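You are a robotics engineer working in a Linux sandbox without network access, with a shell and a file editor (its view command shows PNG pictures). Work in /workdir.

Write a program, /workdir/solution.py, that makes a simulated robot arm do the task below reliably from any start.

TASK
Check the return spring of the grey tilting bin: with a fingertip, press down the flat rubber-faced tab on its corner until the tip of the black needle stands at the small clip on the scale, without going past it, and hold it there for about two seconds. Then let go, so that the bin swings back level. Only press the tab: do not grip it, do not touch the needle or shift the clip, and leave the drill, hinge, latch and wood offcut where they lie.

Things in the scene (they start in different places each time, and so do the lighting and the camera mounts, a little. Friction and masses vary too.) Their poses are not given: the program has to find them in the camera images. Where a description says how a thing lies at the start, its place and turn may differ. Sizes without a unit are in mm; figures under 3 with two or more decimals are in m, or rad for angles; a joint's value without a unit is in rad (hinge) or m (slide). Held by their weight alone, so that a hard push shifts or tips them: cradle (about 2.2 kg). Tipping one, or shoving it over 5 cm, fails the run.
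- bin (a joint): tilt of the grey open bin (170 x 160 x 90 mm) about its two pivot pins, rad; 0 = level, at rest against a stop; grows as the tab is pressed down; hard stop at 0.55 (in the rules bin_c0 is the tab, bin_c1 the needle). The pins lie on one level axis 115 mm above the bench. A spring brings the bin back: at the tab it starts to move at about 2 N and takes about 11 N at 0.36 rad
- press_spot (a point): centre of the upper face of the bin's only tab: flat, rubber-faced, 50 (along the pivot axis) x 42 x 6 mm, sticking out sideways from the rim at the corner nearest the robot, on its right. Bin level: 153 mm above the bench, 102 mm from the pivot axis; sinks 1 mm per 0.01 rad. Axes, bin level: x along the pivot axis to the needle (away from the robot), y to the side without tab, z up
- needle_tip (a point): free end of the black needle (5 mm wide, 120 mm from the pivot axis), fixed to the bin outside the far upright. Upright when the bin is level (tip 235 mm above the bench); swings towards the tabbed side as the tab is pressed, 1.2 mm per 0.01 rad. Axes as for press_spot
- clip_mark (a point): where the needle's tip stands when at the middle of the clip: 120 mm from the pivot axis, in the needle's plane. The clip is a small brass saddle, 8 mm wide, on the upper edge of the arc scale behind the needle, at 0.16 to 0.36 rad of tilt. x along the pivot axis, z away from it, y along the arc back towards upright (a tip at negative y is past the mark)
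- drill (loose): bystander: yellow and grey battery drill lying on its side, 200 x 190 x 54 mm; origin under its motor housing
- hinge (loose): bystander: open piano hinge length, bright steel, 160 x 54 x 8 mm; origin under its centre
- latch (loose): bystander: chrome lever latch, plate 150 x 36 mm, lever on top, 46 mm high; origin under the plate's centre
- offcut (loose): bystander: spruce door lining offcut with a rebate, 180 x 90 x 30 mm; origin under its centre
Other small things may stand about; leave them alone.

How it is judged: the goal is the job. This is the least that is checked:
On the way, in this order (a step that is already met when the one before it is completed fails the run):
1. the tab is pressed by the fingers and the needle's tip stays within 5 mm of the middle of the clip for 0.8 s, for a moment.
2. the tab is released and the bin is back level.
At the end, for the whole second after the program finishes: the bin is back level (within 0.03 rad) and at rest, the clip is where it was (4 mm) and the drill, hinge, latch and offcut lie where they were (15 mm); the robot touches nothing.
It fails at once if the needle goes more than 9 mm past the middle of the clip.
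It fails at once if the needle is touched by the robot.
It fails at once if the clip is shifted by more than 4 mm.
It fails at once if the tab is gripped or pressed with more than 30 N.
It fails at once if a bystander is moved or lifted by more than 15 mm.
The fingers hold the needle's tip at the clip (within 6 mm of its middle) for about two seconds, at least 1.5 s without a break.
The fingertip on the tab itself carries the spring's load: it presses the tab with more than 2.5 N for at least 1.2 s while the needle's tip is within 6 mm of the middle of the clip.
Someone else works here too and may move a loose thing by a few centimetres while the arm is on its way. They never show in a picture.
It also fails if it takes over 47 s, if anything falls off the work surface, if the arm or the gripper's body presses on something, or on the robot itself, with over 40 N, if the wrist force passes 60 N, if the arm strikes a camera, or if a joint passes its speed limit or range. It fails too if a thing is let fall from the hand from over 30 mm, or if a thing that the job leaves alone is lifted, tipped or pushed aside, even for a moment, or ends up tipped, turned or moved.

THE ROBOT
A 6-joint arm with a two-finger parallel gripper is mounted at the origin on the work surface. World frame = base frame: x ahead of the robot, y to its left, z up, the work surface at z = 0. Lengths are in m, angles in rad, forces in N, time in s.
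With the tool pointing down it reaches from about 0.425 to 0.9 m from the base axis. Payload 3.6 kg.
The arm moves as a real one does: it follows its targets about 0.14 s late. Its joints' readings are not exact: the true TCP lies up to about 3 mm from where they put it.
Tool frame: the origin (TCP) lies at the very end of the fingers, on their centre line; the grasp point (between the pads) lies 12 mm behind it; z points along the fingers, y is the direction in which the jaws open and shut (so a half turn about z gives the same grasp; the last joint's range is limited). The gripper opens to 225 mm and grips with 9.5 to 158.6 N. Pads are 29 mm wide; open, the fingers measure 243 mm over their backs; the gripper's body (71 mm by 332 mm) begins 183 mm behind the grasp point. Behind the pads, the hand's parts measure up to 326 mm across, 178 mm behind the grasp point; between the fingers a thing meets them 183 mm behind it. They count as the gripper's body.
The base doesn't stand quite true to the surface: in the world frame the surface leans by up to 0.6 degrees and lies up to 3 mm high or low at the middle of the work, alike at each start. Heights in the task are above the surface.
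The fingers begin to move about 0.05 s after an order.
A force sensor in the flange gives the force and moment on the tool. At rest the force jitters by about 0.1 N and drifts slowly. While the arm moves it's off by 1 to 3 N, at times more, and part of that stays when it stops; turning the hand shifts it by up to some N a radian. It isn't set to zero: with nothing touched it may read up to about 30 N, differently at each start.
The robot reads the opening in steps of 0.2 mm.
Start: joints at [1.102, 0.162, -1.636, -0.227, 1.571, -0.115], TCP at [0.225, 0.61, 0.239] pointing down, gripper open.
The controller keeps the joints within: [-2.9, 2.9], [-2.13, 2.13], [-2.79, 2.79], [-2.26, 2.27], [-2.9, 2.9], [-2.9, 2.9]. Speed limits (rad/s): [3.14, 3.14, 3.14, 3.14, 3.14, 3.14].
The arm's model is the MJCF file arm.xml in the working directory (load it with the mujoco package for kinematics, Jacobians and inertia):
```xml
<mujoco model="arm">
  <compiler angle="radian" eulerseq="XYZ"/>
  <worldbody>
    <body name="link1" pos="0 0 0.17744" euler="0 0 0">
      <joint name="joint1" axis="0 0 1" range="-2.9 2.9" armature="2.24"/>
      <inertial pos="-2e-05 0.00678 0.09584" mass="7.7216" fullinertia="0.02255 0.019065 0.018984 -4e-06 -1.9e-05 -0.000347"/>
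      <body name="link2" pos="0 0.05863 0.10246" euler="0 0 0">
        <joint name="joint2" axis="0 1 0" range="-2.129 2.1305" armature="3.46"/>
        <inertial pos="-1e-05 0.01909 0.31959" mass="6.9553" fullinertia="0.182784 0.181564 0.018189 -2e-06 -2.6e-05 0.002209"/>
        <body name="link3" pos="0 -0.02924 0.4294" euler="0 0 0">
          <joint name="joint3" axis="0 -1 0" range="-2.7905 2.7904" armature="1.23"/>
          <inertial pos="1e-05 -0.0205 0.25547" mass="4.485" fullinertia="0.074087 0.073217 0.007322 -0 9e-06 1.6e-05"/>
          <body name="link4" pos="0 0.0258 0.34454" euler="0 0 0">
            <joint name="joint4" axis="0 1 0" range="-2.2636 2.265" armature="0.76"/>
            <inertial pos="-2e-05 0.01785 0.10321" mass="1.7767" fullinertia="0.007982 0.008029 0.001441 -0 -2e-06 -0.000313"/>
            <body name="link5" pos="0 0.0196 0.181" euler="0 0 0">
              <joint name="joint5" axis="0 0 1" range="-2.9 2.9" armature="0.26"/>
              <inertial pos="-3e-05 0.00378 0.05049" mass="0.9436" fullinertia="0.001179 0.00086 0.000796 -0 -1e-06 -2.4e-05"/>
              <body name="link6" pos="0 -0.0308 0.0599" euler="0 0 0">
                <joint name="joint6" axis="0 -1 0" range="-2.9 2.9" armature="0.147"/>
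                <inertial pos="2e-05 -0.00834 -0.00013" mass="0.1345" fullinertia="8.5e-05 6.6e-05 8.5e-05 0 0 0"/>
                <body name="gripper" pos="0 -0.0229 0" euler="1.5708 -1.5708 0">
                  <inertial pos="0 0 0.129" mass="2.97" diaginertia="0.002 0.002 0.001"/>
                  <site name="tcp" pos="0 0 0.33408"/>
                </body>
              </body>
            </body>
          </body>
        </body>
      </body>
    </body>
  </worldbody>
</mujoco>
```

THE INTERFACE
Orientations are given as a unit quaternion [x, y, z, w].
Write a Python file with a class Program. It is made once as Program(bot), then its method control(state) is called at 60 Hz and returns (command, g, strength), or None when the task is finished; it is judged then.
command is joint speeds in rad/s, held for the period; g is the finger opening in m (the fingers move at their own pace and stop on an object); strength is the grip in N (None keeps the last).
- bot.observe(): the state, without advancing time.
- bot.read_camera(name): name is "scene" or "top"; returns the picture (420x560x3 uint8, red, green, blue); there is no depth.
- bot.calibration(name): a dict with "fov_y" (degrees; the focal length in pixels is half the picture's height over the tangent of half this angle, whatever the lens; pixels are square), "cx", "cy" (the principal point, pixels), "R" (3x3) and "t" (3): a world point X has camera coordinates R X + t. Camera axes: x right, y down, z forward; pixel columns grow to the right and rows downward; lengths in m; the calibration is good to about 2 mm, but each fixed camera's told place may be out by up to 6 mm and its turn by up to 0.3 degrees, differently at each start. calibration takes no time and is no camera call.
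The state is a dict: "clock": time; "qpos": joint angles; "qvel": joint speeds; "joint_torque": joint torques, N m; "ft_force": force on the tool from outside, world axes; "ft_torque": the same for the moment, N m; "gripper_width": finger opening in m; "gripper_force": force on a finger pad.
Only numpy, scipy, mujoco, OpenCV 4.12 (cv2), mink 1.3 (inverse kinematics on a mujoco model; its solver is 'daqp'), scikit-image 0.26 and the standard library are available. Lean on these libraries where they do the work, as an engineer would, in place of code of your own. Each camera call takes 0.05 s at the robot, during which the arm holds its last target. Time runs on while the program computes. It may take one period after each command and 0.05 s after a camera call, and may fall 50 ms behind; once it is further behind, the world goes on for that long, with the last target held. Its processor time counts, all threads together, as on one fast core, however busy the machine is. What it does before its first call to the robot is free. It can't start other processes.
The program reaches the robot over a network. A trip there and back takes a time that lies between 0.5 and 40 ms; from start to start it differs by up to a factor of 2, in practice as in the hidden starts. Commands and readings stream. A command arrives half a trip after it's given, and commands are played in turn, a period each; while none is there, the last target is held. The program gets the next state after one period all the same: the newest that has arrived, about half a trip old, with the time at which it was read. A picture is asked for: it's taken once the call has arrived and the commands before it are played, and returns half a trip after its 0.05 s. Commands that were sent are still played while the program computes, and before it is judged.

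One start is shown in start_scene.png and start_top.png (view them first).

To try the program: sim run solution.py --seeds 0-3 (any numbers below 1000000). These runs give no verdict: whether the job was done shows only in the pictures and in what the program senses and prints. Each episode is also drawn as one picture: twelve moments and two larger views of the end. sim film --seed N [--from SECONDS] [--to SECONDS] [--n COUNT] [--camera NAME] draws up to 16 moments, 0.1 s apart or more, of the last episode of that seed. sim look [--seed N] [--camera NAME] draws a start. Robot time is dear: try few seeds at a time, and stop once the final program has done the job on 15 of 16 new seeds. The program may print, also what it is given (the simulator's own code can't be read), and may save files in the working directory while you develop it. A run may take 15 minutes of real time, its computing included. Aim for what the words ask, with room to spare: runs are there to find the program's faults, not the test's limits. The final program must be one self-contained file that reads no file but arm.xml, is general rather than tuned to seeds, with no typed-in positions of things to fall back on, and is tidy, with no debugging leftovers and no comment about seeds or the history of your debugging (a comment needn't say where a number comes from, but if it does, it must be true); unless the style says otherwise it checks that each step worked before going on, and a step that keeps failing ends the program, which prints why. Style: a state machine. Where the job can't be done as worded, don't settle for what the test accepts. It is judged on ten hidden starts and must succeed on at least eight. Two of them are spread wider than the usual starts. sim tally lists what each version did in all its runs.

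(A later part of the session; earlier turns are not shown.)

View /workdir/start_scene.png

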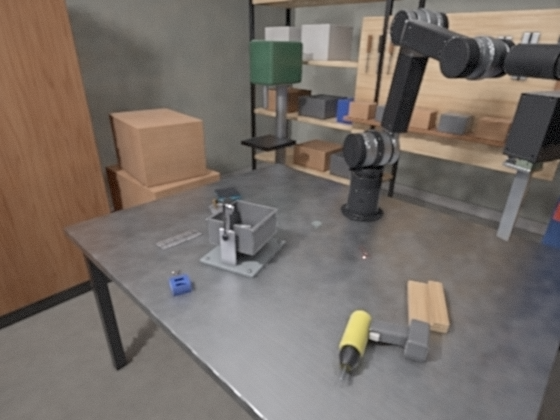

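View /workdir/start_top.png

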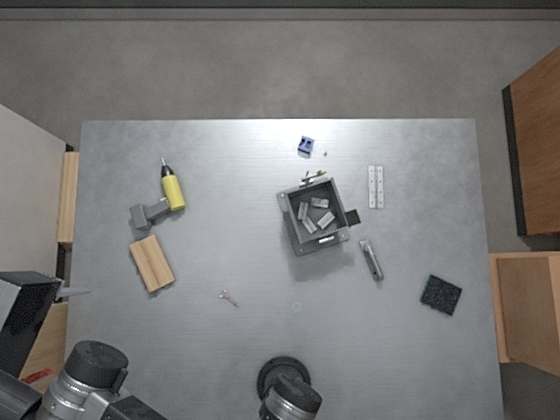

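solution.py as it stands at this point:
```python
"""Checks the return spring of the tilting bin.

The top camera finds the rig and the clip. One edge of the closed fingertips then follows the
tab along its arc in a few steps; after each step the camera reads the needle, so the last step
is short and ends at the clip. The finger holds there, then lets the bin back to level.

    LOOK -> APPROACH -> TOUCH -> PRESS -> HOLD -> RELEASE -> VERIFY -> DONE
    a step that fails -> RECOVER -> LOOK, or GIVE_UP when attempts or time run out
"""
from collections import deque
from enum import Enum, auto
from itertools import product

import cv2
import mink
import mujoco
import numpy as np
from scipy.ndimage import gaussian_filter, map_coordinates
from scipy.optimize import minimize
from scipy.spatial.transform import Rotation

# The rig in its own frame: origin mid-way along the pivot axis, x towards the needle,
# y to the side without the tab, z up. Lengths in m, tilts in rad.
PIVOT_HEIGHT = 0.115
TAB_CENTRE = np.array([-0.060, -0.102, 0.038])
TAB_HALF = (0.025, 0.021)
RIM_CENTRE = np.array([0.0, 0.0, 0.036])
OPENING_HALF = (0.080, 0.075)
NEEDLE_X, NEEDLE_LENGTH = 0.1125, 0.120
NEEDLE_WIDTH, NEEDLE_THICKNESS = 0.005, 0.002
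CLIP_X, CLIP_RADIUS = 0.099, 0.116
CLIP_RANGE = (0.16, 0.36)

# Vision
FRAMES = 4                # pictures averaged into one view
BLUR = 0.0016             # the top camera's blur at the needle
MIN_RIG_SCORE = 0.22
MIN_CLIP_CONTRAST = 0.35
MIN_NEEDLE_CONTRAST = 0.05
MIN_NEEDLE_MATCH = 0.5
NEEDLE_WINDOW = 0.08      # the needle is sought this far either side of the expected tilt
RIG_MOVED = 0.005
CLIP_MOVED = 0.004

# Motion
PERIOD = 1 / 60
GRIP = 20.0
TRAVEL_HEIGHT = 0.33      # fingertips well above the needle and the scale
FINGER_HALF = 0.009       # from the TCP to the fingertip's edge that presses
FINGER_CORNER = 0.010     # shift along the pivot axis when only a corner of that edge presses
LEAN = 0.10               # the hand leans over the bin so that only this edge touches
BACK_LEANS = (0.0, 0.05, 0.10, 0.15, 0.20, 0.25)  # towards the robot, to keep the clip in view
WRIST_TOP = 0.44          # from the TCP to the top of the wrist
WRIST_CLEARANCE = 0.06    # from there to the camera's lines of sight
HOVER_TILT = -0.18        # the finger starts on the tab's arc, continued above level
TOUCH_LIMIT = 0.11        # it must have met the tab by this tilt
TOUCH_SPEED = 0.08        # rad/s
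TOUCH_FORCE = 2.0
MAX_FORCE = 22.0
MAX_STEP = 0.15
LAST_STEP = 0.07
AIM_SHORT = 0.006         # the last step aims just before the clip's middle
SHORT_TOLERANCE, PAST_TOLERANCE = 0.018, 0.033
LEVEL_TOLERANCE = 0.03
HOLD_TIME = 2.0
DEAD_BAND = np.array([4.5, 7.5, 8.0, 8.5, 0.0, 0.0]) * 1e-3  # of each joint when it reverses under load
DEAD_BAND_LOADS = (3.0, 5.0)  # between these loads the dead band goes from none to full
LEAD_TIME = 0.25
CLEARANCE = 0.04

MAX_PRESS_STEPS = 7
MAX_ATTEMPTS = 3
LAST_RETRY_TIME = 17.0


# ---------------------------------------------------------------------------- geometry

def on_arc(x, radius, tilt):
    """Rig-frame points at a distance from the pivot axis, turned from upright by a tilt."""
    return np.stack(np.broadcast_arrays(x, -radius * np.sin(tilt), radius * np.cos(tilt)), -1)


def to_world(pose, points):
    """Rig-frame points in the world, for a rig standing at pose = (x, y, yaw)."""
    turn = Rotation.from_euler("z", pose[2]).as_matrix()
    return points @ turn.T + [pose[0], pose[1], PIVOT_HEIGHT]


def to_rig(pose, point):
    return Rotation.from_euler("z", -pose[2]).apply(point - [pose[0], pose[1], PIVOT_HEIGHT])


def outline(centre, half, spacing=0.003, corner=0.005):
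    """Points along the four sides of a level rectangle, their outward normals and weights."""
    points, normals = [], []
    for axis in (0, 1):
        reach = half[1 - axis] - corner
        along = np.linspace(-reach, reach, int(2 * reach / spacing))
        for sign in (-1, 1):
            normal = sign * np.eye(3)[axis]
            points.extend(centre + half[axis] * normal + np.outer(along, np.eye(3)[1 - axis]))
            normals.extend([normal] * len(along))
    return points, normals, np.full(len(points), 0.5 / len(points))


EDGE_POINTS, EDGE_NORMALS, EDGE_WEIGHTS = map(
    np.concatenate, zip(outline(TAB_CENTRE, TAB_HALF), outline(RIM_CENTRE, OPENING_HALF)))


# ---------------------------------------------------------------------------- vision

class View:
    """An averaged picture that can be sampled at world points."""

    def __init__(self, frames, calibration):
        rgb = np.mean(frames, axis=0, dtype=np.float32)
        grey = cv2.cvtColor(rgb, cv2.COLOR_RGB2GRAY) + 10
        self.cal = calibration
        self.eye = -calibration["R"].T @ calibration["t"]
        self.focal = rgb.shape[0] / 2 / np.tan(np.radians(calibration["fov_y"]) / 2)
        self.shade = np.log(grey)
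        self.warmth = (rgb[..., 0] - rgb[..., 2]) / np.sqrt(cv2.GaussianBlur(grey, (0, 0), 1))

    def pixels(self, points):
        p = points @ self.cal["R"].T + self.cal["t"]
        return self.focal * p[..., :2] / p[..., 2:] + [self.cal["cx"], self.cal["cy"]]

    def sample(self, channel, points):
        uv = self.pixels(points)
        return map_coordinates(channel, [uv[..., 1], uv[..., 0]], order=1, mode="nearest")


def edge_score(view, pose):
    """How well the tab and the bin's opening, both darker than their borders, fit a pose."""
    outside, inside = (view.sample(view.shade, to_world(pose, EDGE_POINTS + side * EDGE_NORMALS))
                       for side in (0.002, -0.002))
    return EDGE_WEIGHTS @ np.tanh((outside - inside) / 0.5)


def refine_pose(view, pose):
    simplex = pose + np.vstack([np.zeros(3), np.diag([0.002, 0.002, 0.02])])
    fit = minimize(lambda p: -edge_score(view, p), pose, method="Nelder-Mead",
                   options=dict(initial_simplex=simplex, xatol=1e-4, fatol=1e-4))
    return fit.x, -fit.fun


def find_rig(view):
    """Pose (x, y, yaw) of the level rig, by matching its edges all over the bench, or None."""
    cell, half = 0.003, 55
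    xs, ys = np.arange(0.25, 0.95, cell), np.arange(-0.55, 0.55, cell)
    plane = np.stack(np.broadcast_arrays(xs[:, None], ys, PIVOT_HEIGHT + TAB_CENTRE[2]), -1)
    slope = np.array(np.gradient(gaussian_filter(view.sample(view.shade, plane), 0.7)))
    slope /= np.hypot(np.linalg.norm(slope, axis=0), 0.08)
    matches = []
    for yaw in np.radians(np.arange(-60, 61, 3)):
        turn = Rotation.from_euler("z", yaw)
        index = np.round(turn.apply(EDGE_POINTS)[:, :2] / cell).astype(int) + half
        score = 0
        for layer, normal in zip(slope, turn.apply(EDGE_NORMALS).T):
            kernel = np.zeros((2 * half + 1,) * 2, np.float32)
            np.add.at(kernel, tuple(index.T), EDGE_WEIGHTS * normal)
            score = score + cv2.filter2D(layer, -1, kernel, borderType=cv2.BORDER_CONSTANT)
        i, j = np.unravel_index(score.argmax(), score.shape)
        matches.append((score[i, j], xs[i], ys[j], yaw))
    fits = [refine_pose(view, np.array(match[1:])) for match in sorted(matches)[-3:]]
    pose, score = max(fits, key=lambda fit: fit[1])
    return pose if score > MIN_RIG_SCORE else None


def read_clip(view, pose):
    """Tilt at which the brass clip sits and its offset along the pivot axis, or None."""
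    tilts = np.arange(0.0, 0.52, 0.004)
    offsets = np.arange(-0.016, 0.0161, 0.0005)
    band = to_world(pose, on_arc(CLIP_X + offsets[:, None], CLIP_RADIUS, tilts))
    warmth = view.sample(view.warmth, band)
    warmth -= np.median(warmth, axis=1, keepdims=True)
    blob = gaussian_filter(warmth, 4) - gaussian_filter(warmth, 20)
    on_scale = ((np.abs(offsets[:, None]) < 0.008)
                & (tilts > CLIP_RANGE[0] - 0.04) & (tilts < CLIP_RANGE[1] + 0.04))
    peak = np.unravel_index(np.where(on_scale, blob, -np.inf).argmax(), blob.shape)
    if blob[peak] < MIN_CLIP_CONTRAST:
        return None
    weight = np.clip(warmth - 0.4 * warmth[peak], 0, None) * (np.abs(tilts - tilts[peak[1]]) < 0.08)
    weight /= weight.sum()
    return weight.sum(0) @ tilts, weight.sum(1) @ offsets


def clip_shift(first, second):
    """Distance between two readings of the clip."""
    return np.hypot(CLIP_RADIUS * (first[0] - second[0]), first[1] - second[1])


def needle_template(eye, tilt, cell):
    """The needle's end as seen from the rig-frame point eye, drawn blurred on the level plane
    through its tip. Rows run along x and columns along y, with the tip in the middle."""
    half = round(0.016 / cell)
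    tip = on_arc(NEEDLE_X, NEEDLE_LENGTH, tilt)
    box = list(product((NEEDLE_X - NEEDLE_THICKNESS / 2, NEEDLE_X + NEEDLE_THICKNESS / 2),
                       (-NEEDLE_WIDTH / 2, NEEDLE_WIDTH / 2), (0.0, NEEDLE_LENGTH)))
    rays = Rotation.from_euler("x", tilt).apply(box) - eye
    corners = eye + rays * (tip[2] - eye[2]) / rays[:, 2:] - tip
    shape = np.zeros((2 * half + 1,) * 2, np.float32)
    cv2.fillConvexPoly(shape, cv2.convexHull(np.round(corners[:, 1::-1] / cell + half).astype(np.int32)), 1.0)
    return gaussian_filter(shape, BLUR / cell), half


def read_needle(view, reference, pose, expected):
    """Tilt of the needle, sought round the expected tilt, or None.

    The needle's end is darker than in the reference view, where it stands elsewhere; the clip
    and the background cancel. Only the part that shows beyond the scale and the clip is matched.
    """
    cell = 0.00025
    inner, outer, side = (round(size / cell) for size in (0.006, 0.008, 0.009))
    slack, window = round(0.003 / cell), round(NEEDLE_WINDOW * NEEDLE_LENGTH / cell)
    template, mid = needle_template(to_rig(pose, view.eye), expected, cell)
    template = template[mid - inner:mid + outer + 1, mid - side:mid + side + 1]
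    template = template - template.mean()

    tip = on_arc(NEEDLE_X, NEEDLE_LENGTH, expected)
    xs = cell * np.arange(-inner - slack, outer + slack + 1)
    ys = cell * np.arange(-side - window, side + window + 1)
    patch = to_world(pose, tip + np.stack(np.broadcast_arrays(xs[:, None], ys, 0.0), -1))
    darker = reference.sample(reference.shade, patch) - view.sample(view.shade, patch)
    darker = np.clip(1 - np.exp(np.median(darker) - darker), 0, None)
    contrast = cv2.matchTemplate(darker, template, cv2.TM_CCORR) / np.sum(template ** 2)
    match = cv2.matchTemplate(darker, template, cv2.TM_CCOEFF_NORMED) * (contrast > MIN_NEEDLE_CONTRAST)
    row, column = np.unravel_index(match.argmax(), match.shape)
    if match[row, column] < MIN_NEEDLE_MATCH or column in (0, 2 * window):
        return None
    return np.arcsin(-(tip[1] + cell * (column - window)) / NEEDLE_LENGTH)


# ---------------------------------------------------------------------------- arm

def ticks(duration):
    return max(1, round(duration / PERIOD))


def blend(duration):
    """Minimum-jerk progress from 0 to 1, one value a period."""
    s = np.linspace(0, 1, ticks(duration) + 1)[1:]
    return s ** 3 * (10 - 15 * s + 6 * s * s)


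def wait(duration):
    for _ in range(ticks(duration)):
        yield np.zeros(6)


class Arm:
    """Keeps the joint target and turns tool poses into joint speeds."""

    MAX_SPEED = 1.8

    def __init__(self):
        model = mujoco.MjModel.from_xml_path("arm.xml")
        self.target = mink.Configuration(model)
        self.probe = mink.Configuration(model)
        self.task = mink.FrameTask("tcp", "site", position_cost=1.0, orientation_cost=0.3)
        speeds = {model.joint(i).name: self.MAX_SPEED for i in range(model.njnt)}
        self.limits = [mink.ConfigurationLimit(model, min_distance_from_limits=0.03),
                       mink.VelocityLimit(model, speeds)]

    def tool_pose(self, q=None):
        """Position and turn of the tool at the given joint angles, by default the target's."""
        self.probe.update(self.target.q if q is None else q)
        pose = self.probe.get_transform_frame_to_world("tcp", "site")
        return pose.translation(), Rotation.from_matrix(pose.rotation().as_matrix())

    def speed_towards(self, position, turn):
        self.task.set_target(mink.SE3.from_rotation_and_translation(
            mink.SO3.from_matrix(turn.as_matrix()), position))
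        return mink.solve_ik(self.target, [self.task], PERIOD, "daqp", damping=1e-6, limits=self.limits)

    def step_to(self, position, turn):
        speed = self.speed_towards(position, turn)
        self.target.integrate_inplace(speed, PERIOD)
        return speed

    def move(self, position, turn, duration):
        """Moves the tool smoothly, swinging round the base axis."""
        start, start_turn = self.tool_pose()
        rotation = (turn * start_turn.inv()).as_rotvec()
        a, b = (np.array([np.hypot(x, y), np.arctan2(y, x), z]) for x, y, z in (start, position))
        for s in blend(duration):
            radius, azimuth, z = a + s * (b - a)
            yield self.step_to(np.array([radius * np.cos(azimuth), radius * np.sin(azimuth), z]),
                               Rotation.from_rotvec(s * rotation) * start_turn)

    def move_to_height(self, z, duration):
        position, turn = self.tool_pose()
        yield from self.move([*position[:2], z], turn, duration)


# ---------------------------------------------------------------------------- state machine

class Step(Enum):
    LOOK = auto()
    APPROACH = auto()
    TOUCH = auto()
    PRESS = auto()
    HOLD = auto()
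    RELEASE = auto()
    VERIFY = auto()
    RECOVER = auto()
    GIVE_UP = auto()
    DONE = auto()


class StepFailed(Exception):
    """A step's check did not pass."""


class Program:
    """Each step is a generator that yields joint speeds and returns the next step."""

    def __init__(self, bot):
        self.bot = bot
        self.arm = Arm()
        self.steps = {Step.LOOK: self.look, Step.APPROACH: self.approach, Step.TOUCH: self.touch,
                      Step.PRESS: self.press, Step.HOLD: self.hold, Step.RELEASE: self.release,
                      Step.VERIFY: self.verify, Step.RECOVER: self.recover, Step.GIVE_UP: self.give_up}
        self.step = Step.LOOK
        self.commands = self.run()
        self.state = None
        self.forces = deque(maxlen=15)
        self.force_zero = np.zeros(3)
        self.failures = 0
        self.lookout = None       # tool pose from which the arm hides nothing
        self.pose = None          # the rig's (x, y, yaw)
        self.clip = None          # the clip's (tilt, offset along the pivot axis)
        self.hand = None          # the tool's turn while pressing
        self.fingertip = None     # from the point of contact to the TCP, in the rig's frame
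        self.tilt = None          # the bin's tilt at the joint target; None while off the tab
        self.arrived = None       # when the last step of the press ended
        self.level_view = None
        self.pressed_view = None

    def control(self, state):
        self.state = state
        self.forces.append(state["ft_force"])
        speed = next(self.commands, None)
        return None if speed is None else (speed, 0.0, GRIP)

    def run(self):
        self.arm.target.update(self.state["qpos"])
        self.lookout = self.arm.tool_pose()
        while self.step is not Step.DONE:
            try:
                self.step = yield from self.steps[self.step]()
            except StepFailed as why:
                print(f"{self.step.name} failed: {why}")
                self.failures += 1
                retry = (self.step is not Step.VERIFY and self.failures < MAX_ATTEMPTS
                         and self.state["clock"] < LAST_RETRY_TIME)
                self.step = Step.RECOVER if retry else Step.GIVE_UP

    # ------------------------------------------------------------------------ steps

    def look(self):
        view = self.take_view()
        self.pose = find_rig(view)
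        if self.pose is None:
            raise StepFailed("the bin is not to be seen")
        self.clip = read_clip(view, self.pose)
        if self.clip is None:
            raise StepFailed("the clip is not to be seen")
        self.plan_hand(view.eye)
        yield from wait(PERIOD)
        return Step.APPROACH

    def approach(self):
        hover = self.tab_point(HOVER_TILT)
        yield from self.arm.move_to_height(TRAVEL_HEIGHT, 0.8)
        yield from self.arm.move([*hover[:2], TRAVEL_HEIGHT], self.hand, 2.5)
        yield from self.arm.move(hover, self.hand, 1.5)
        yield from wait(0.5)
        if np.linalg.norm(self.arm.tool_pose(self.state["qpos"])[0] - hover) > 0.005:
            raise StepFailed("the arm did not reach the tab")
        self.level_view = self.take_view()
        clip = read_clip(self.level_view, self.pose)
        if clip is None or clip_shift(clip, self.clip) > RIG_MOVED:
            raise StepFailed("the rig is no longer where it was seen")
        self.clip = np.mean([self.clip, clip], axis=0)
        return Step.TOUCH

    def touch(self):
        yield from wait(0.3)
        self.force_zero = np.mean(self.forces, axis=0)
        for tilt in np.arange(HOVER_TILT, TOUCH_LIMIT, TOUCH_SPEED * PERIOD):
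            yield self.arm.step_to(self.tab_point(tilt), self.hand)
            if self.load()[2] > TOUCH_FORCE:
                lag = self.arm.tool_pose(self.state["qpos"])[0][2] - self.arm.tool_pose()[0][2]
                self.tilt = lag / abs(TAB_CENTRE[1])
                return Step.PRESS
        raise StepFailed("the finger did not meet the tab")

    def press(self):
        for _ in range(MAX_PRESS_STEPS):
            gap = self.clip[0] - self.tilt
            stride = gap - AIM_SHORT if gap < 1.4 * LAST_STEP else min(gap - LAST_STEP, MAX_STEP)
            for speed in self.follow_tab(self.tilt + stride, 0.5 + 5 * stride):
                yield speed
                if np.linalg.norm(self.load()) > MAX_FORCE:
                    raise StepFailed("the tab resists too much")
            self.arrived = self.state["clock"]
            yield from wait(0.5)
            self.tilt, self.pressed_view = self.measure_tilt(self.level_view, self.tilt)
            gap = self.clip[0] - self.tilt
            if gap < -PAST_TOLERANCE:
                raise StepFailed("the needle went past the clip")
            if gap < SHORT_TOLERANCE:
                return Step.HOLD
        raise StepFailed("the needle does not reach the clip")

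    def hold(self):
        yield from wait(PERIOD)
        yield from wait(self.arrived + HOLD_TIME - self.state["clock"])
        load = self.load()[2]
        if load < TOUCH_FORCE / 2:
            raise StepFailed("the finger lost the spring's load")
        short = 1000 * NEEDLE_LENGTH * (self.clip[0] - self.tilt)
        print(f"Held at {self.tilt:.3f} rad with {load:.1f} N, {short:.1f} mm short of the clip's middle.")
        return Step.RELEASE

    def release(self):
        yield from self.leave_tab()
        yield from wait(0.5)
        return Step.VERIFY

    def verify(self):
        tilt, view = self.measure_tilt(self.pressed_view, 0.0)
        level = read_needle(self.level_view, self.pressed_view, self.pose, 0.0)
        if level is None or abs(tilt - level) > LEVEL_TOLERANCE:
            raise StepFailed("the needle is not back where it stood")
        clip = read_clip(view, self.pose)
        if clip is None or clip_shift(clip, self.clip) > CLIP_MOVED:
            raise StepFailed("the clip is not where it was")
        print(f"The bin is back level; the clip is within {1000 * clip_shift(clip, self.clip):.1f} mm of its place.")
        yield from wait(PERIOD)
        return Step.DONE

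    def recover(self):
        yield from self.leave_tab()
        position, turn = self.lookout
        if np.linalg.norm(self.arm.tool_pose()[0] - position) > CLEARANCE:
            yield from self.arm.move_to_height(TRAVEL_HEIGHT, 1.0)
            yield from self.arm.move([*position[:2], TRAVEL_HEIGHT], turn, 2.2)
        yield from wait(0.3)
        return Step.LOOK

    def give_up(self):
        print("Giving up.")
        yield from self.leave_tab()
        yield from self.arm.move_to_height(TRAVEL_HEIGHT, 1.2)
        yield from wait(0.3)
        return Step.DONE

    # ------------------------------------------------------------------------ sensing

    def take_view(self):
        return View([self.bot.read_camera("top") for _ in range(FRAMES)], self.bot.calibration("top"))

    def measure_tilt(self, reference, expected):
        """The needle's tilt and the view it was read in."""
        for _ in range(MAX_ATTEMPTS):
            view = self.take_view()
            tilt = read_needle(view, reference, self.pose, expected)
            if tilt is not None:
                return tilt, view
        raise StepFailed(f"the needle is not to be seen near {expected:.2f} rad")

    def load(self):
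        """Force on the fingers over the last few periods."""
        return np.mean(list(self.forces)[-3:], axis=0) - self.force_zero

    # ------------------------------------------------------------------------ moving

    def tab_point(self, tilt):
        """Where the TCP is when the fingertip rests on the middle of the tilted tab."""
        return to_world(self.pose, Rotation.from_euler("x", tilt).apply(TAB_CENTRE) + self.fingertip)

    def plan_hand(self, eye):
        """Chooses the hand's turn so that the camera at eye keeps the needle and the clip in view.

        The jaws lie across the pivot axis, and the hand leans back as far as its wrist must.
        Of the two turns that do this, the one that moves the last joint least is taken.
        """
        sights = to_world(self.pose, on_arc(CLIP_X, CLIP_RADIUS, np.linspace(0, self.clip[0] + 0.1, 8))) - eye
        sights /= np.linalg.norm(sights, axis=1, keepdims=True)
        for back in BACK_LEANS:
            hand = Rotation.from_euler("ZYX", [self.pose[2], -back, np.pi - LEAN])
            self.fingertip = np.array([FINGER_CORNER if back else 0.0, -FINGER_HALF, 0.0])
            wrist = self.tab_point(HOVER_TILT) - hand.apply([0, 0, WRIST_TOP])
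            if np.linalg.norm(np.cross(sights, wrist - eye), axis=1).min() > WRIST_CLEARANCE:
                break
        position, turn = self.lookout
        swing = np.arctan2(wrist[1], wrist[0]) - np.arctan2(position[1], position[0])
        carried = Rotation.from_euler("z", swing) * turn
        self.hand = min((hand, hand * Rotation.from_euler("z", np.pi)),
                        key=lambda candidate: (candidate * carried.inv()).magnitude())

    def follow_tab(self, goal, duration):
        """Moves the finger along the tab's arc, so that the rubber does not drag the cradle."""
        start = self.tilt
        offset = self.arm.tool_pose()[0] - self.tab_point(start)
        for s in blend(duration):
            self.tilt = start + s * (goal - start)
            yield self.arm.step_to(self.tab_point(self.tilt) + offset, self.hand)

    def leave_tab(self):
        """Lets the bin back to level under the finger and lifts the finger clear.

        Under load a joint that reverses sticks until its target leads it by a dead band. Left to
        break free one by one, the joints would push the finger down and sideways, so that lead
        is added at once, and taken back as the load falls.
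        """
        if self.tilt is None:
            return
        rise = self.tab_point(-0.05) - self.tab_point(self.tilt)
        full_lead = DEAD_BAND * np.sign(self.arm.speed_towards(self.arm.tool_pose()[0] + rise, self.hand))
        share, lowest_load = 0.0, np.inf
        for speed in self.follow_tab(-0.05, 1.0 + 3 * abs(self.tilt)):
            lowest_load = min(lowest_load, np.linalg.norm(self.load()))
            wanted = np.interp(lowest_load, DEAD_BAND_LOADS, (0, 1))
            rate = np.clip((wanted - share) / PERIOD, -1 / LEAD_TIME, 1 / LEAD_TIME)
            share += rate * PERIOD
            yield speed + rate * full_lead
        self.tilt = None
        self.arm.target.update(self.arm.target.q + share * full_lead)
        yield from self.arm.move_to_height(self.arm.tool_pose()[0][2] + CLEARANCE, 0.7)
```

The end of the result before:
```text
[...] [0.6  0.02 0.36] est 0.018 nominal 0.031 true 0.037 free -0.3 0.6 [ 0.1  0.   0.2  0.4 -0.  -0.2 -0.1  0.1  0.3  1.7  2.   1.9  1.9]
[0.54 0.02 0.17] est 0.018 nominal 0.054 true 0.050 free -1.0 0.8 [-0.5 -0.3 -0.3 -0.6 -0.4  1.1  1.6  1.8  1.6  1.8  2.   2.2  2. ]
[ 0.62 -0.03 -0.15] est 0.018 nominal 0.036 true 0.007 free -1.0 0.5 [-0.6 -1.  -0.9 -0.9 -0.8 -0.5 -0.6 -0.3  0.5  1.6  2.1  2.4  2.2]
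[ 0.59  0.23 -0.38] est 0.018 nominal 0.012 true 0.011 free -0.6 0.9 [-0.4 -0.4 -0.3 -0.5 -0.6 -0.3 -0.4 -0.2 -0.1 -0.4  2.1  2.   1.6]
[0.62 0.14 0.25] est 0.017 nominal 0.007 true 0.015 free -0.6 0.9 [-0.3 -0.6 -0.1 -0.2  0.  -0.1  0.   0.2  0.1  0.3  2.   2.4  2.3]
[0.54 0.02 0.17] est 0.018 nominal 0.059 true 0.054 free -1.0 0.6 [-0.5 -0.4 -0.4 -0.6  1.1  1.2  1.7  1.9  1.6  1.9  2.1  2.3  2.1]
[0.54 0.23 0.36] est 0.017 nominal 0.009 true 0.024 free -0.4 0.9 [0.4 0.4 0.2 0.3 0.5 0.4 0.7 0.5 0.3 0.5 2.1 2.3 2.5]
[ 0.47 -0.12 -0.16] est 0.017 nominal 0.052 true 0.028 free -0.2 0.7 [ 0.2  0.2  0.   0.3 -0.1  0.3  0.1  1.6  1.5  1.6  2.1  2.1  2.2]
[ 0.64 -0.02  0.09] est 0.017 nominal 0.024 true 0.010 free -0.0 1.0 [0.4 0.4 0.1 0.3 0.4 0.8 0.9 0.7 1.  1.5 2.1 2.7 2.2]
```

```bash
cd /workdir; python - <<'E'
s=open('solution.py').read()
def rep(a,b):
    global s
    assert a in s,a
    s=s.replace(a,b)
rep("""                lag = self.arm.tool_pose(self.state["qpos"])[0][2] - self.arm.tool_pose()[0][2]
                self.tilt = lag / abs(TAB_CENTRE[1])
""","""                # The target is past first contact by at least the arm's lag, and by more if a
                # weak spring was felt late; the tab's known height hints at how much.
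                lag = self.arm.tool_pose(self.state["qpos"])[0][2] - self.arm.tool_pose()[0][2]
                least = lag / abs(TAB_CENTRE[1])
                self.tilt = (least + max(least, tilt)) / 2
""")
rep("NEEDLE_WINDOW = 0.08","NEEDLE_WINDOW = 0.09")
rep("LAST_RETRY_TIME = 17.0","LAST_RETRY_TIME = 16.0    # a later retry could not finish in time")
rep("""        short = 1000 * NEEDLE_LENGTH * (self.clip[0] - self.tilt)
        print(f"Held at {self.tilt:.3f} rad with {load:.1f} N, {short:.1f} mm short of the clip's middle.")
""","""        past = 1000 * NEEDLE_LENGTH * (self.tilt - self.clip[0])
        print(f"Held at {self.tilt:.3f} rad with {load:.1f} N, {past:+.1f} mm from the clip's middle (+ is past).")
""")
open('solution.py','w').write(s)
E
cat > inj.py <<'E'

Base=Program
class Program(Base):
    def measure_tilt(s,r,e):
        if not s.failures: raise StepFailed('injected')
        return super().measure_tilt(r,e)
E
cat solution.py inj.py > dev2.py; sim run dev2.py --seeds 94; sim run solution.py --seeds 1000-1007; cat solution.py | sed -n 1,75p
```

```text
seed 94: ran (34.55 s, 0.62 s of it while the program computed)
  peaks (forces smoothed over 0.04 s; joint_speed as a share of its limit): {'wrist_N': 8.02, 'joint_speed': 0.25}
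  printed:
    PRESS failed: injected
    Held at 0.225 rad with 7.2 N, -0.7 mm from the clip's middle (+ is past).
    The bin is back level; the clip is within 0.6 mm of its place.
seed 94 drawn, picture: /workdir/pics/film_25_94.png
1 run
seed 1000: ran (18.54 s, 0.3 s of it while the program computed)
  peaks (forces smoothed over 0.04 s; joint_speed as a share of its limit): {'wrist_N': 9.23, 'joint_speed': 0.31}
  printed:
    Held at 0.252 rad with 8.5 N, -1.2 mm from the clip's middle (+ is past).
    The bin is back level; the clip is within 0.1 mm of its place.
seed 1001: ran (17.94 s, 0.32 s of it while the program computed)
  peaks (forces smoothed over 0.04 s; joint_speed as a share of its limit): {'wrist_N': 6.65, 'joint_speed': 0.3}
  printed:
    Held at 0.163 rad with 5.3 N, -1.7 mm from the clip's middle (+ is past).
    The bin is back level; the clip is within 0.2 mm of its place.
seed 1002: ran (18.48 s, 0.33 s of it while the program computed)
  peaks (forces smoothed over 0.04 s; joint_speed as a share of its limit): {'wrist_N': 6.99, 'joint_speed': 0.36}
  printed:
    Held at 0.210 rad with 6.1 N, -1.0 mm from the clip's middle (+ is past).
    The bin is back level; the clip is within 0.2 mm of its place.
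seed 1003: ran (20.37 s, 0.33 s of it while the program computed)
  peaks (forces smoothed over 0.04 s; joint_speed as a share of its limit): {'wrist_N': 10.0, 'joint_speed': 0.29}
  printed:
    Held at 0.311 rad with 8.2 N, -1.0 mm from the clip's middle (+ is past).
    The bin is back level; the clip is within 0.3 mm of its place.
seed 1004: ran (20.17 s, 0.34 s of it while the program computed)
  peaks (forces smoothed over 0.04 s; joint_speed as a share of its limit): {'wrist_N': 8.61, 'joint_speed': 0.37}
  printed:
    Held at 0.272 rad with 7.1 N, -1.5 mm from the clip's middle (+ is past).
    The bin is back level; the clip is within 0.6 mm of its place.
seed 1005: ran (20.32 s, 0.33 s of it while the program computed)
  peaks (forces smoothed over 0.04 s; joint_speed as a share of its limit): {'wrist_N': 10.43, 'joint_speed': 0.22}
  printed:
    Held at 0.305 rad with 9.3 N, -2.0 mm from the clip's middle (+ is past).
    The bin is back level; the clip is within 0.3 mm of its place.
seed 1006: ran (20.19 s, 0.33 s of it while the program computed)
  peaks (forces smoothed over 0.04 s; joint_speed as a share of its limit): {'wrist_N': 10.5, 'joint_speed': 0.24}
  printed:
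    Held at 0.325 rad with 9.6 N, -0.5 mm from the clip's middle (+ is past).
    The bin is back level; the clip is within 0.2 mm of its place.
seed 1007: ran (18.9 s, 0.31 s of it while the program computed)
  peaks (forces smoothed over 0.04 s; joint_speed as a share of its limit): {'wrist_N': 8.69, 'joint_speed': 0.31}
  printed:
    Held at 0.271 rad with 7.3 N, -1.0 mm from the clip's middle (+ is past).
    The bin is back level; the clip is within 0.9 mm of its place.
seed 1000 drawn, picture: /workdir/pics/film_33_1000.png
seed 1001 drawn, picture: /workdir/pics/film_33_1001.png
seed 1002 drawn, picture: /workdir/pics/film_33_1002.png
seed 1003 drawn, picture: /workdir/pics/film_33_1003.png
seed 1004 drawn, picture: /workdir/pics/film_33_1004.png
seed 1005 drawn, picture: /workdir/pics/film_33_1005.png
seed 1006 drawn, picture: /workdir/pics/film_33_1006.png
seed 1007 drawn, picture: /workdir/pics/film_33_1007.png
8 run
"""Checks the return spring of the tilting bin.

The top camera finds the rig and the clip. One edge of the closed fingertips then follows the
tab along its arc in a few steps; after each step the camera reads the needle, so the last step
is short and ends at the clip. The finger holds there, then lets the bin back to level.

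    LOOK -> APPROACH -> TOUCH -> PRESS -> HOLD -> RELEASE -> VERIFY -> DONE
    a step that fails -> RECOVER -> LOOK, or GIVE_UP when attempts or time run out
"""
from collections import deque
from enum import Enum, auto
from itertools import product

import cv2
import mink
import mujoco
import numpy as np
from scipy.ndimage import gaussian_filter, map_coordinates
from scipy.optimize import minimize
from scipy.spatial.transform import Rotation

# The rig in its own frame: origin mid-way along the pivot axis, x towards the needle,
# y to the side without the tab, z up. Lengths in m, tilts in rad.
PIVOT_HEIGHT = 0.115
TAB_CENTRE = np.array([-0.060, -0.102, 0.038])
TAB_HALF = (0.025, 0.021)
RIM_CENTRE = np.array([0.0, 0.0, 0.036])
OPENING_HALF = (0.080, 0.075)
NEEDLE_X, NEEDLE_LENGTH = 0.1125, 0.120
NEEDLE_WIDTH, NEEDLE_THICKNESS = 0.005, 0.002
CLIP_X, CLIP_RADIUS = 0.099, 0.116
CLIP_RANGE = (0.16, 0.36)

# Vision
FRAMES = 4                # pictures averaged into one view
BLUR = 0.0016             # the top camera's blur at the needle
MIN_RIG_SCORE = 0.22
MIN_CLIP_CONTRAST = 0.35
MIN_NEEDLE_CONTRAST = 0.05
MIN_NEEDLE_MATCH = 0.5
NEEDLE_WINDOW = 0.09      # the needle is sought this far either side of the expected tilt
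RIG_MOVED = 0.005
CLIP_MOVED = 0.004

# Motion
PERIOD = 1 / 60
GRIP = 20.0
TRAVEL_HEIGHT = 0.33      # fingertips well above the needle and the scale
FINGER_HALF = 0.009       # from the TCP to the fingertip's edge that presses
FINGER_CORNER = 0.010     # shift along the pivot axis when only a corner of that edge presses
LEAN = 0.10               # the hand leans over the bin so that only this edge touches
BACK_LEANS = (0.0, 0.05, 0.10, 0.15, 0.20, 0.25)  # towards the robot, to keep the clip in view
WRIST_TOP = 0.44          # from the TCP to the top of the wrist
WRIST_CLEARANCE = 0.06    # from there to the camera's lines of sight
HOVER_TILT = -0.18        # the finger starts on the tab's arc, continued above level
TOUCH_LIMIT = 0.11        # it must have met the tab by this tilt
TOUCH_SPEED = 0.08        # rad/s
TOUCH_FORCE = 2.0
MAX_FORCE = 22.0
MAX_STEP = 0.15
LAST_STEP = 0.07
AIM_SHORT = 0.006         # the last step aims just before the clip's middle
SHORT_TOLERANCE, PAST_TOLERANCE = 0.018, 0.033
LEVEL_TOLERANCE = 0.03
HOLD_TIME = 2.0
DEAD_BAND = np.array([4.5, 7.5, 8.0, 8.5, 0.0, 0.0]) * 1e-3  # of each joint when it reverses under load
DEAD_BAND_LOADS = (3.0, 5.0)  # between these loads the dead band goes from none to full
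LEAD_TIME = 0.25
CLEARANCE = 0.04

MAX_PRESS_STEPS = 7
MAX_ATTEMPTS = 3
LAST_RETRY_TIME = 16.0    # a later retry could not finish in time
```

```bash
cd /workdir; sim run solution.py --seeds 1008-1015 | grep -v -e printed: ; sim tally | tail -3; sim film --seed 1006 --from 13 --to 19.5 --n 12 --camera scene
```

```text
seed 1008: ran (20.77 s, 0.32 s of it while the program computed)
  peaks (forces smoothed over 0.04 s; joint_speed as a share of its limit): {'wrist_N': 10.83, 'joint_speed': 0.31}
    Held at 0.333 rad with 10.2 N, -1.5 mm from the clip's middle (+ is past).
    The bin is back level; the clip is within 1.5 mm of its place.
seed 1009: ran (21.48 s, 0.31 s of it while the program computed)
  peaks (forces smoothed over 0.04 s; joint_speed as a share of its limit): {'wrist_N': 9.88, 'joint_speed': 0.31}
    Held at 0.321 rad with 8.7 N, -0.5 mm from the clip's middle (+ is past).
    The bin is back level; the clip is within 0.1 mm of its place.
seed 1010: ran (20.29 s, 0.33 s of it while the program computed)
  peaks (forces smoothed over 0.04 s; joint_speed as a share of its limit): {'wrist_N': 9.84, 'joint_speed': 0.36}
    Held at 0.319 rad with 9.8 N, -0.7 mm from the clip's middle (+ is past).
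    The bin is back level; the clip is within 0.6 mm of its place.
seed 1011: ran (17.84 s, 0.33 s of it while the program computed)
  peaks (forces smoothed over 0.04 s; joint_speed as a share of its limit): {'wrist_N': 6.96, 'joint_speed': 0.27}
    Held at 0.173 rad with 6.6 N, +0.0 mm from the clip's middle (+ is past).
    The bin is back level; the clip is within 0.1 mm of its place.
seed 1012: ran (18.37 s, 0.33 s of it while the program computed)
  peaks (forces smoothed over 0.04 s; joint_speed as a share of its limit): {'wrist_N': 8.36, 'joint_speed': 0.25}
    Held at 0.239 rad with 7.0 N, -1.2 mm from the clip's middle (+ is past).
    The bin is back level; the clip is within 0.0 mm of its place.
seed 1013: ran (20.18 s, 0.31 s of it while the program computed)
  peaks (forces smoothed over 0.04 s; joint_speed as a share of its limit): {'wrist_N': 9.63, 'joint_speed': 0.32}
    Held at 0.277 rad with 8.5 N, -1.5 mm from the clip's middle (+ is past).
    The bin is back level; the clip is within 0.2 mm of its place.
seed 1014: ran (18.83 s, 0.33 s of it while the program computed)
  peaks (forces smoothed over 0.04 s; joint_speed as a share of its limit): {'wrist_N': 9.12, 'joint_speed': 0.35}
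    Held at 0.242 rad with 7.6 N, -1.2 mm from the clip's middle (+ is past).
    The bin is back level; the clip is within 0.6 mm of its place.
seed 1015: ran (17.9 s, 0.31 s of it while the program computed)
  peaks (forces smoothed over 0.04 s; joint_speed as a share of its limit): {'wrist_N': 6.76, 'joint_speed': 0.25}
    Held at 0.179 rad with 5.7 N, +0.0 mm from the clip's middle (+ is past).
    The bin is back level; the clip is within 0.1 mm of its place.
seed 1008 drawn, picture: /workdir/pics/film_41_1008.png
seed 1009 drawn, picture: /workdir/pics/film_41_1009.png
seed 1010 drawn, picture: /workdir/pics/film_41_1010.png
seed 1011 drawn, picture: /workdir/pics/film_41_1011.png
seed 1012 drawn, picture: /workdir/pics/film_41_1012.png
seed 1013 drawn, picture: /workdir/pics/film_41_1013.png
seed 1014 drawn, picture: /workdir/pics/film_41_1014.png
seed 1015 drawn, picture: /workdir/pics/film_41_1015.png
8 run
version 7, dev.py: 5 runs, on seeds 26,41,116,137,195; peak wrist force 11 N, highest fall 0 mm, largest shift of a thing to be left alone 0 mm
version 8, dev2.py: 1 runs, on seeds 94; peak wrist force 8 N, highest fall 0 mm, largest shift of a thing to be left alone 0 mm
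version 9, solution.py as it stands: 16 runs, on seeds 1000-1015; peak wrist force 11 N, highest fall 0 mm, largest shift of a thing to be left alone 0 mm
picture: /workdir/pics/part_0_1006.png
```

View /workdir/pics/part_0_1006.png

View /workdir/pics/film_41_1008.png

```bash
cd /workdir; mkdir -p dev && mv t*.py e1.py e2.py exp*.py vis*.py arm.py geo.py view.py cap.py chk.py dev*.py inj.py z*.png data old looks dev/; ls; sed -n '/^class Step(/,$p' solution.py
```

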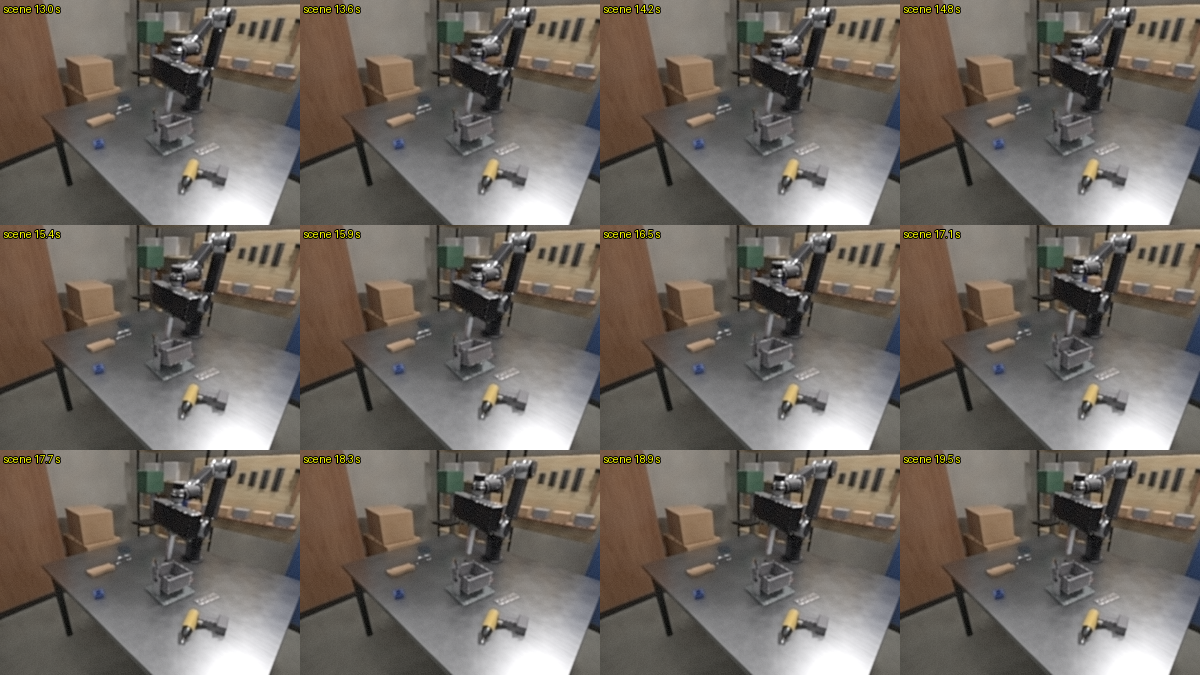

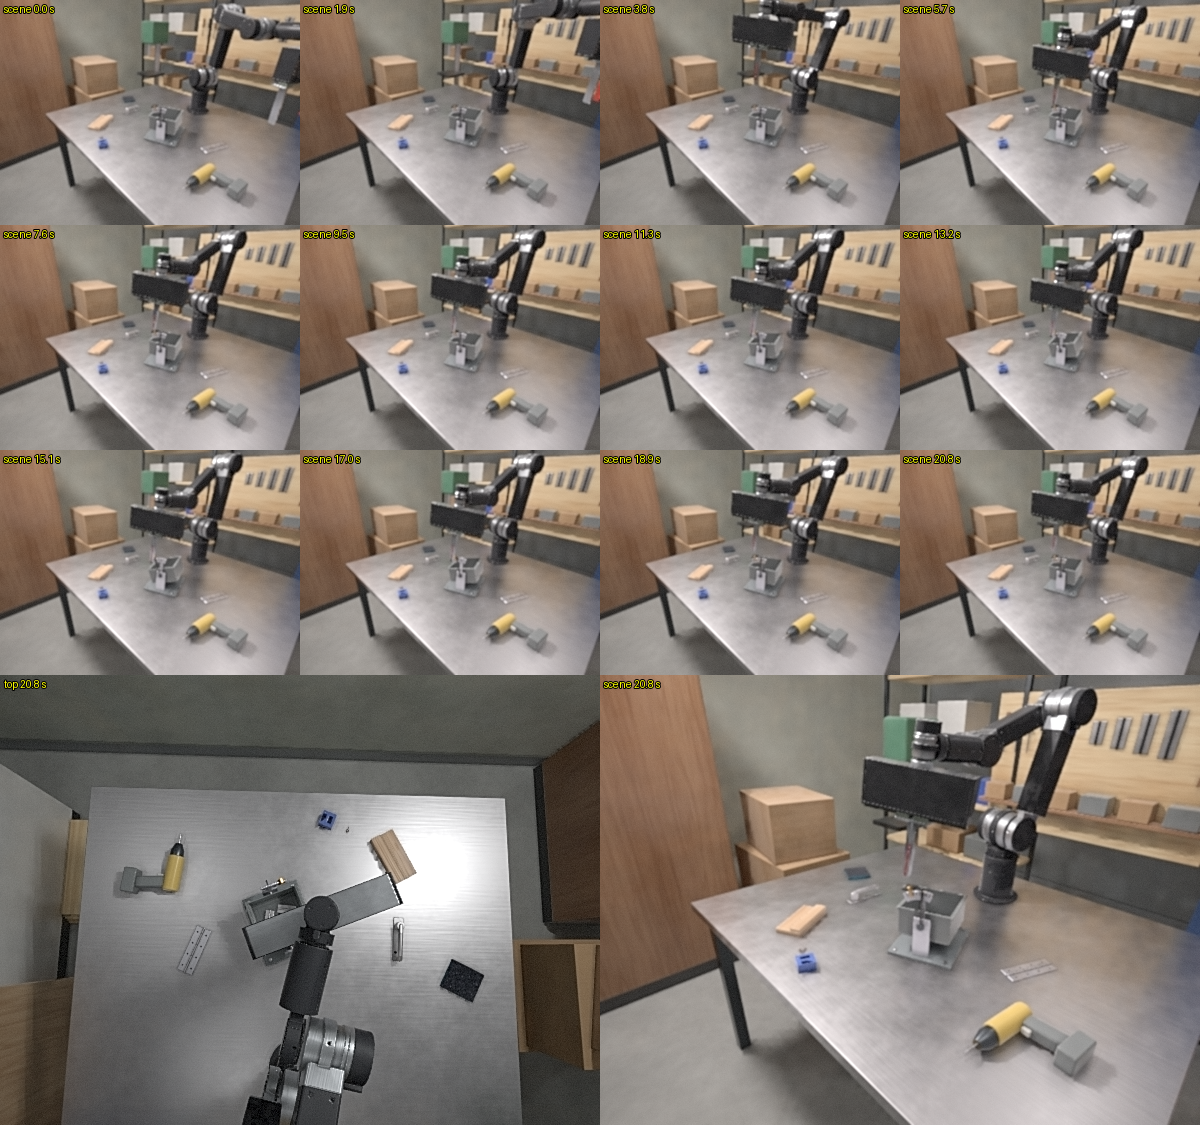

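```text
arm.xml
dev
pics
solution.py
start_scene.png
start_top.png
class Step(Enum):
    LOOK = auto()
    APPROACH = auto()
    TOUCH = auto()
    PRESS = auto()
    HOLD = auto()
    RELEASE = auto()
    VERIFY = auto()
    RECOVER = auto()
    GIVE_UP = auto()
    DONE = auto()


class StepFailed(Exception):
    """A step's check did not pass."""


class Program:
    """Each step is a generator that yields joint speeds and returns the next step."""

    def __init__(self, bot):
        self.bot = bot
        self.arm = Arm()
        self.steps = {Step.LOOK: self.look, Step.APPROACH: self.approach, Step.TOUCH: self.touch,
                      Step.PRESS: self.press, Step.HOLD: self.hold, Step.RELEASE: self.release,
                      Step.VERIFY: self.verify, Step.RECOVER: self.recover, Step.GIVE_UP: self.give_up}
        self.step = Step.LOOK
        self.commands = self.run()
        self.state = None
        self.forces = deque(maxlen=15)
        self.force_zero = np.zeros(3)
        self.failures = 0
        self.lookout = None       # tool pose from which the arm hides nothing
        self.pose = None          # the rig's (x, y, yaw)
        self.clip = None          # the clip's (tilt, offset along the pivot axis)
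        self.hand = None          # the tool's turn while pressing
        self.fingertip = None     # from the point of contact to the TCP, in the rig's frame
        self.tilt = None          # the bin's tilt at the joint target; None while off the tab
        self.arrived = None       # when the last step of the press ended
        self.level_view = None
        self.pressed_view = None

    def control(self, state):
        self.state = state
        self.forces.append(state["ft_force"])
        speed = next(self.commands, None)
        return None if speed is None else (speed, 0.0, GRIP)

    def run(self):
        self.arm.target.update(self.state["qpos"])
        self.lookout = self.arm.tool_pose()
        while self.step is not Step.DONE:
            try:
                self.step = yield from self.steps[self.step]()
            except StepFailed as why:
                print(f"{self.step.name} failed: {why}")
                self.failures += 1
                retry = (self.step is not Step.VERIFY and self.failures < MAX_ATTEMPTS
                         and self.state["clock"] < LAST_RETRY_TIME)
                self.step = Step.RECOVER if retry else Step.GIVE_UP

    # ------------------------------------------------------------------------ steps

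    def look(self):
        view = self.take_view()
        self.pose = find_rig(view)
        if self.pose is None:
            raise StepFailed("the bin is not to be seen")
        self.clip = read_clip(view, self.pose)
        if self.clip is None:
            raise StepFailed("the clip is not to be seen")
        self.plan_hand(view.eye)
        yield from wait(PERIOD)
        return Step.APPROACH

    def approach(self):
        hover = self.tab_point(HOVER_TILT)
        yield from self.arm.move_to_height(TRAVEL_HEIGHT, 0.8)
        yield from self.arm.move([*hover[:2], TRAVEL_HEIGHT], self.hand, 2.5)
        yield from self.arm.move(hover, self.hand, 1.5)
        yield from wait(0.5)
        if np.linalg.norm(self.arm.tool_pose(self.state["qpos"])[0] - hover) > 0.005:
            raise StepFailed("the arm did not reach the tab")
        self.level_view = self.take_view()
        clip = read_clip(self.level_view, self.pose)
        if clip is None or clip_shift(clip, self.clip) > RIG_MOVED:
            raise StepFailed("the rig is no longer where it was seen")
        self.clip = np.mean([self.clip, clip], axis=0)
        return Step.TOUCH

    def touch(self):
        yield from wait(0.3)
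        self.force_zero = np.mean(self.forces, axis=0)
        for tilt in np.arange(HOVER_TILT, TOUCH_LIMIT, TOUCH_SPEED * PERIOD):
            yield self.arm.step_to(self.tab_point(tilt), self.hand)
            if self.load()[2] > TOUCH_FORCE:
                # The target is past first contact by at least the arm's lag, and by more if a
                # weak spring was felt late; the tab's known height hints at how much.
                lag = self.arm.tool_pose(self.state["qpos"])[0][2] - self.arm.tool_pose()[0][2]
                least = lag / abs(TAB_CENTRE[1])
                self.tilt = (least + max(least, tilt)) / 2
                return Step.PRESS
        raise StepFailed("the finger did not meet the tab")

    def press(self):
        for _ in range(MAX_PRESS_STEPS):
            gap = self.clip[0] - self.tilt
            stride = gap - AIM_SHORT if gap < 1.4 * LAST_STEP else min(gap - LAST_STEP, MAX_STEP)
            for speed in self.follow_tab(self.tilt + stride, 0.5 + 5 * stride):
                yield speed
                if np.linalg.norm(self.load()) > MAX_FORCE:
                    raise StepFailed("the tab resists too much")
            self.arrived = self.state["clock"]
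            yield from wait(0.5)
            self.tilt, self.pressed_view = self.measure_tilt(self.level_view, self.tilt)
            gap = self.clip[0] - self.tilt
            if gap < -PAST_TOLERANCE:
                raise StepFailed("the needle went past the clip")
            if gap < SHORT_TOLERANCE:
                return Step.HOLD
        raise StepFailed("the needle does not reach the clip")

    def hold(self):
        yield from wait(PERIOD)
        yield from wait(self.arrived + HOLD_TIME - self.state["clock"])
        load = self.load()[2]
        if load < TOUCH_FORCE / 2:
            raise StepFailed("the finger lost the spring's load")
        past = 1000 * NEEDLE_LENGTH * (self.tilt - self.clip[0])
        print(f"Held at {self.tilt:.3f} rad with {load:.1f} N, {past:+.1f} mm from the clip's middle (+ is past).")
        return Step.RELEASE

    def release(self):
        yield from self.leave_tab()
        yield from wait(0.5)
        return Step.VERIFY

    def verify(self):
        tilt, view = self.measure_tilt(self.pressed_view, 0.0)
        level = read_needle(self.level_view, self.pressed_view, self.pose, 0.0)
        if level is None or abs(tilt - level) > LEVEL_TOLERANCE:
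            raise StepFailed("the needle is not back where it stood")
        clip = read_clip(view, self.pose)
        if clip is None or clip_shift(clip, self.clip) > CLIP_MOVED:
            raise StepFailed("the clip is not where it was")
        print(f"The bin is back level; the clip is within {1000 * clip_shift(clip, self.clip):.1f} mm of its place.")
        yield from wait(PERIOD)
        return Step.DONE

    def recover(self):
        yield from self.leave_tab()
        position, turn = self.lookout
        if np.linalg.norm(self.arm.tool_pose()[0] - position) > CLEARANCE:
            yield from self.arm.move_to_height(TRAVEL_HEIGHT, 1.0)
            yield from self.arm.move([*position[:2], TRAVEL_HEIGHT], turn, 2.2)
        yield from wait(0.3)
        return Step.LOOK

    def give_up(self):
        print("Giving up.")
        yield from self.leave_tab()
        yield from self.arm.move_to_height(TRAVEL_HEIGHT, 1.2)
        yield from wait(0.3)
        return Step.DONE

    # ------------------------------------------------------------------------ sensing

    def take_view(self):
        return View([self.bot.read_camera("top") for _ in range(FRAMES)], self.bot.calibration("top"))

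    def measure_tilt(self, reference, expected):
        """The needle's tilt and the view it was read in."""
        for _ in range(MAX_ATTEMPTS):
            view = self.take_view()
            tilt = read_needle(view, reference, self.pose, expected)
            if tilt is not None:
                return tilt, view
        raise StepFailed(f"the needle is not to be seen near {expected:.2f} rad")

    def load(self):
        """Force on the fingers over the last few periods."""
        return np.mean(list(self.forces)[-3:], axis=0) - self.force_zero

    # ------------------------------------------------------------------------ moving

    def tab_point(self, tilt):
        """Where the TCP is when the fingertip rests on the middle of the tilted tab."""
        return to_world(self.pose, Rotation.from_euler("x", tilt).apply(TAB_CENTRE) + self.fingertip)

    def plan_hand(self, eye):
        """Chooses the hand's turn so that the camera at eye keeps the needle and the clip in view.

        The jaws lie across the pivot axis, and the hand leans back as far as its wrist must.
        Of the two turns that do this, the one that moves the last joint least is taken.
        """
        sights = to_world(self.pose, on_arc(CLIP_X, CLIP_RADIUS, np.linspace(0, self.clip[0] + 0.1, 8))) - eye
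        sights /= np.linalg.norm(sights, axis=1, keepdims=True)
        for back in BACK_LEANS:
            hand = Rotation.from_euler("ZYX", [self.pose[2], -back, np.pi - LEAN])
            self.fingertip = np.array([FINGER_CORNER if back else 0.0, -FINGER_HALF, 0.0])
            wrist = self.tab_point(HOVER_TILT) - hand.apply([0, 0, WRIST_TOP])
            if np.linalg.norm(np.cross(sights, wrist - eye), axis=1).min() > WRIST_CLEARANCE:
                break
        position, turn = self.lookout
        swing = np.arctan2(wrist[1], wrist[0]) - np.arctan2(position[1], position[0])
        carried = Rotation.from_euler("z", swing) * turn
        self.hand = min((hand, hand * Rotation.from_euler("z", np.pi)),
                        key=lambda candidate: (candidate * carried.inv()).magnitude())

    def follow_tab(self, goal, duration):
        """Moves the finger along the tab's arc, so that the rubber does not drag the cradle."""
        start = self.tilt
        offset = self.arm.tool_pose()[0] - self.tab_point(start)
        for s in blend(duration):
            self.tilt = start + s * (goal - start)
            yield self.arm.step_to(self.tab_point(self.tilt) + offset, self.hand)

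    def leave_tab(self):
        """Lets the bin back to level under the finger and lifts the finger clear.

        Under load a joint that reverses sticks until its target leads it by a dead band. Left to
        break free one by one, the joints would push the finger down and sideways, so that lead
        is added at once, and taken back as the load falls.
        """
        if self.tilt is None:
            return
        rise = self.tab_point(-0.05) - self.tab_point(self.tilt)
        full_lead = DEAD_BAND * np.sign(self.arm.speed_towards(self.arm.tool_pose()[0] + rise, self.hand))
        share, lowest_load = 0.0, np.inf
        for speed in self.follow_tab(-0.05, 1.0 + 3 * abs(self.tilt)):
            lowest_load = min(lowest_load, np.linalg.norm(self.load()))
            wanted = np.interp(lowest_load, DEAD_BAND_LOADS, (0, 1))
            rate = np.clip((wanted - share) / PERIOD, -1 / LEAD_TIME, 1 / LEAD_TIME)
            share += rate * PERIOD
            yield speed + rate * full_lead
        self.tilt = None
        self.arm.target.update(self.arm.target.q + share * full_lead)
        yield from self.arm.move_to_height(self.arm.tool_pose()[0][2] + CLEARANCE, 0.7)
```

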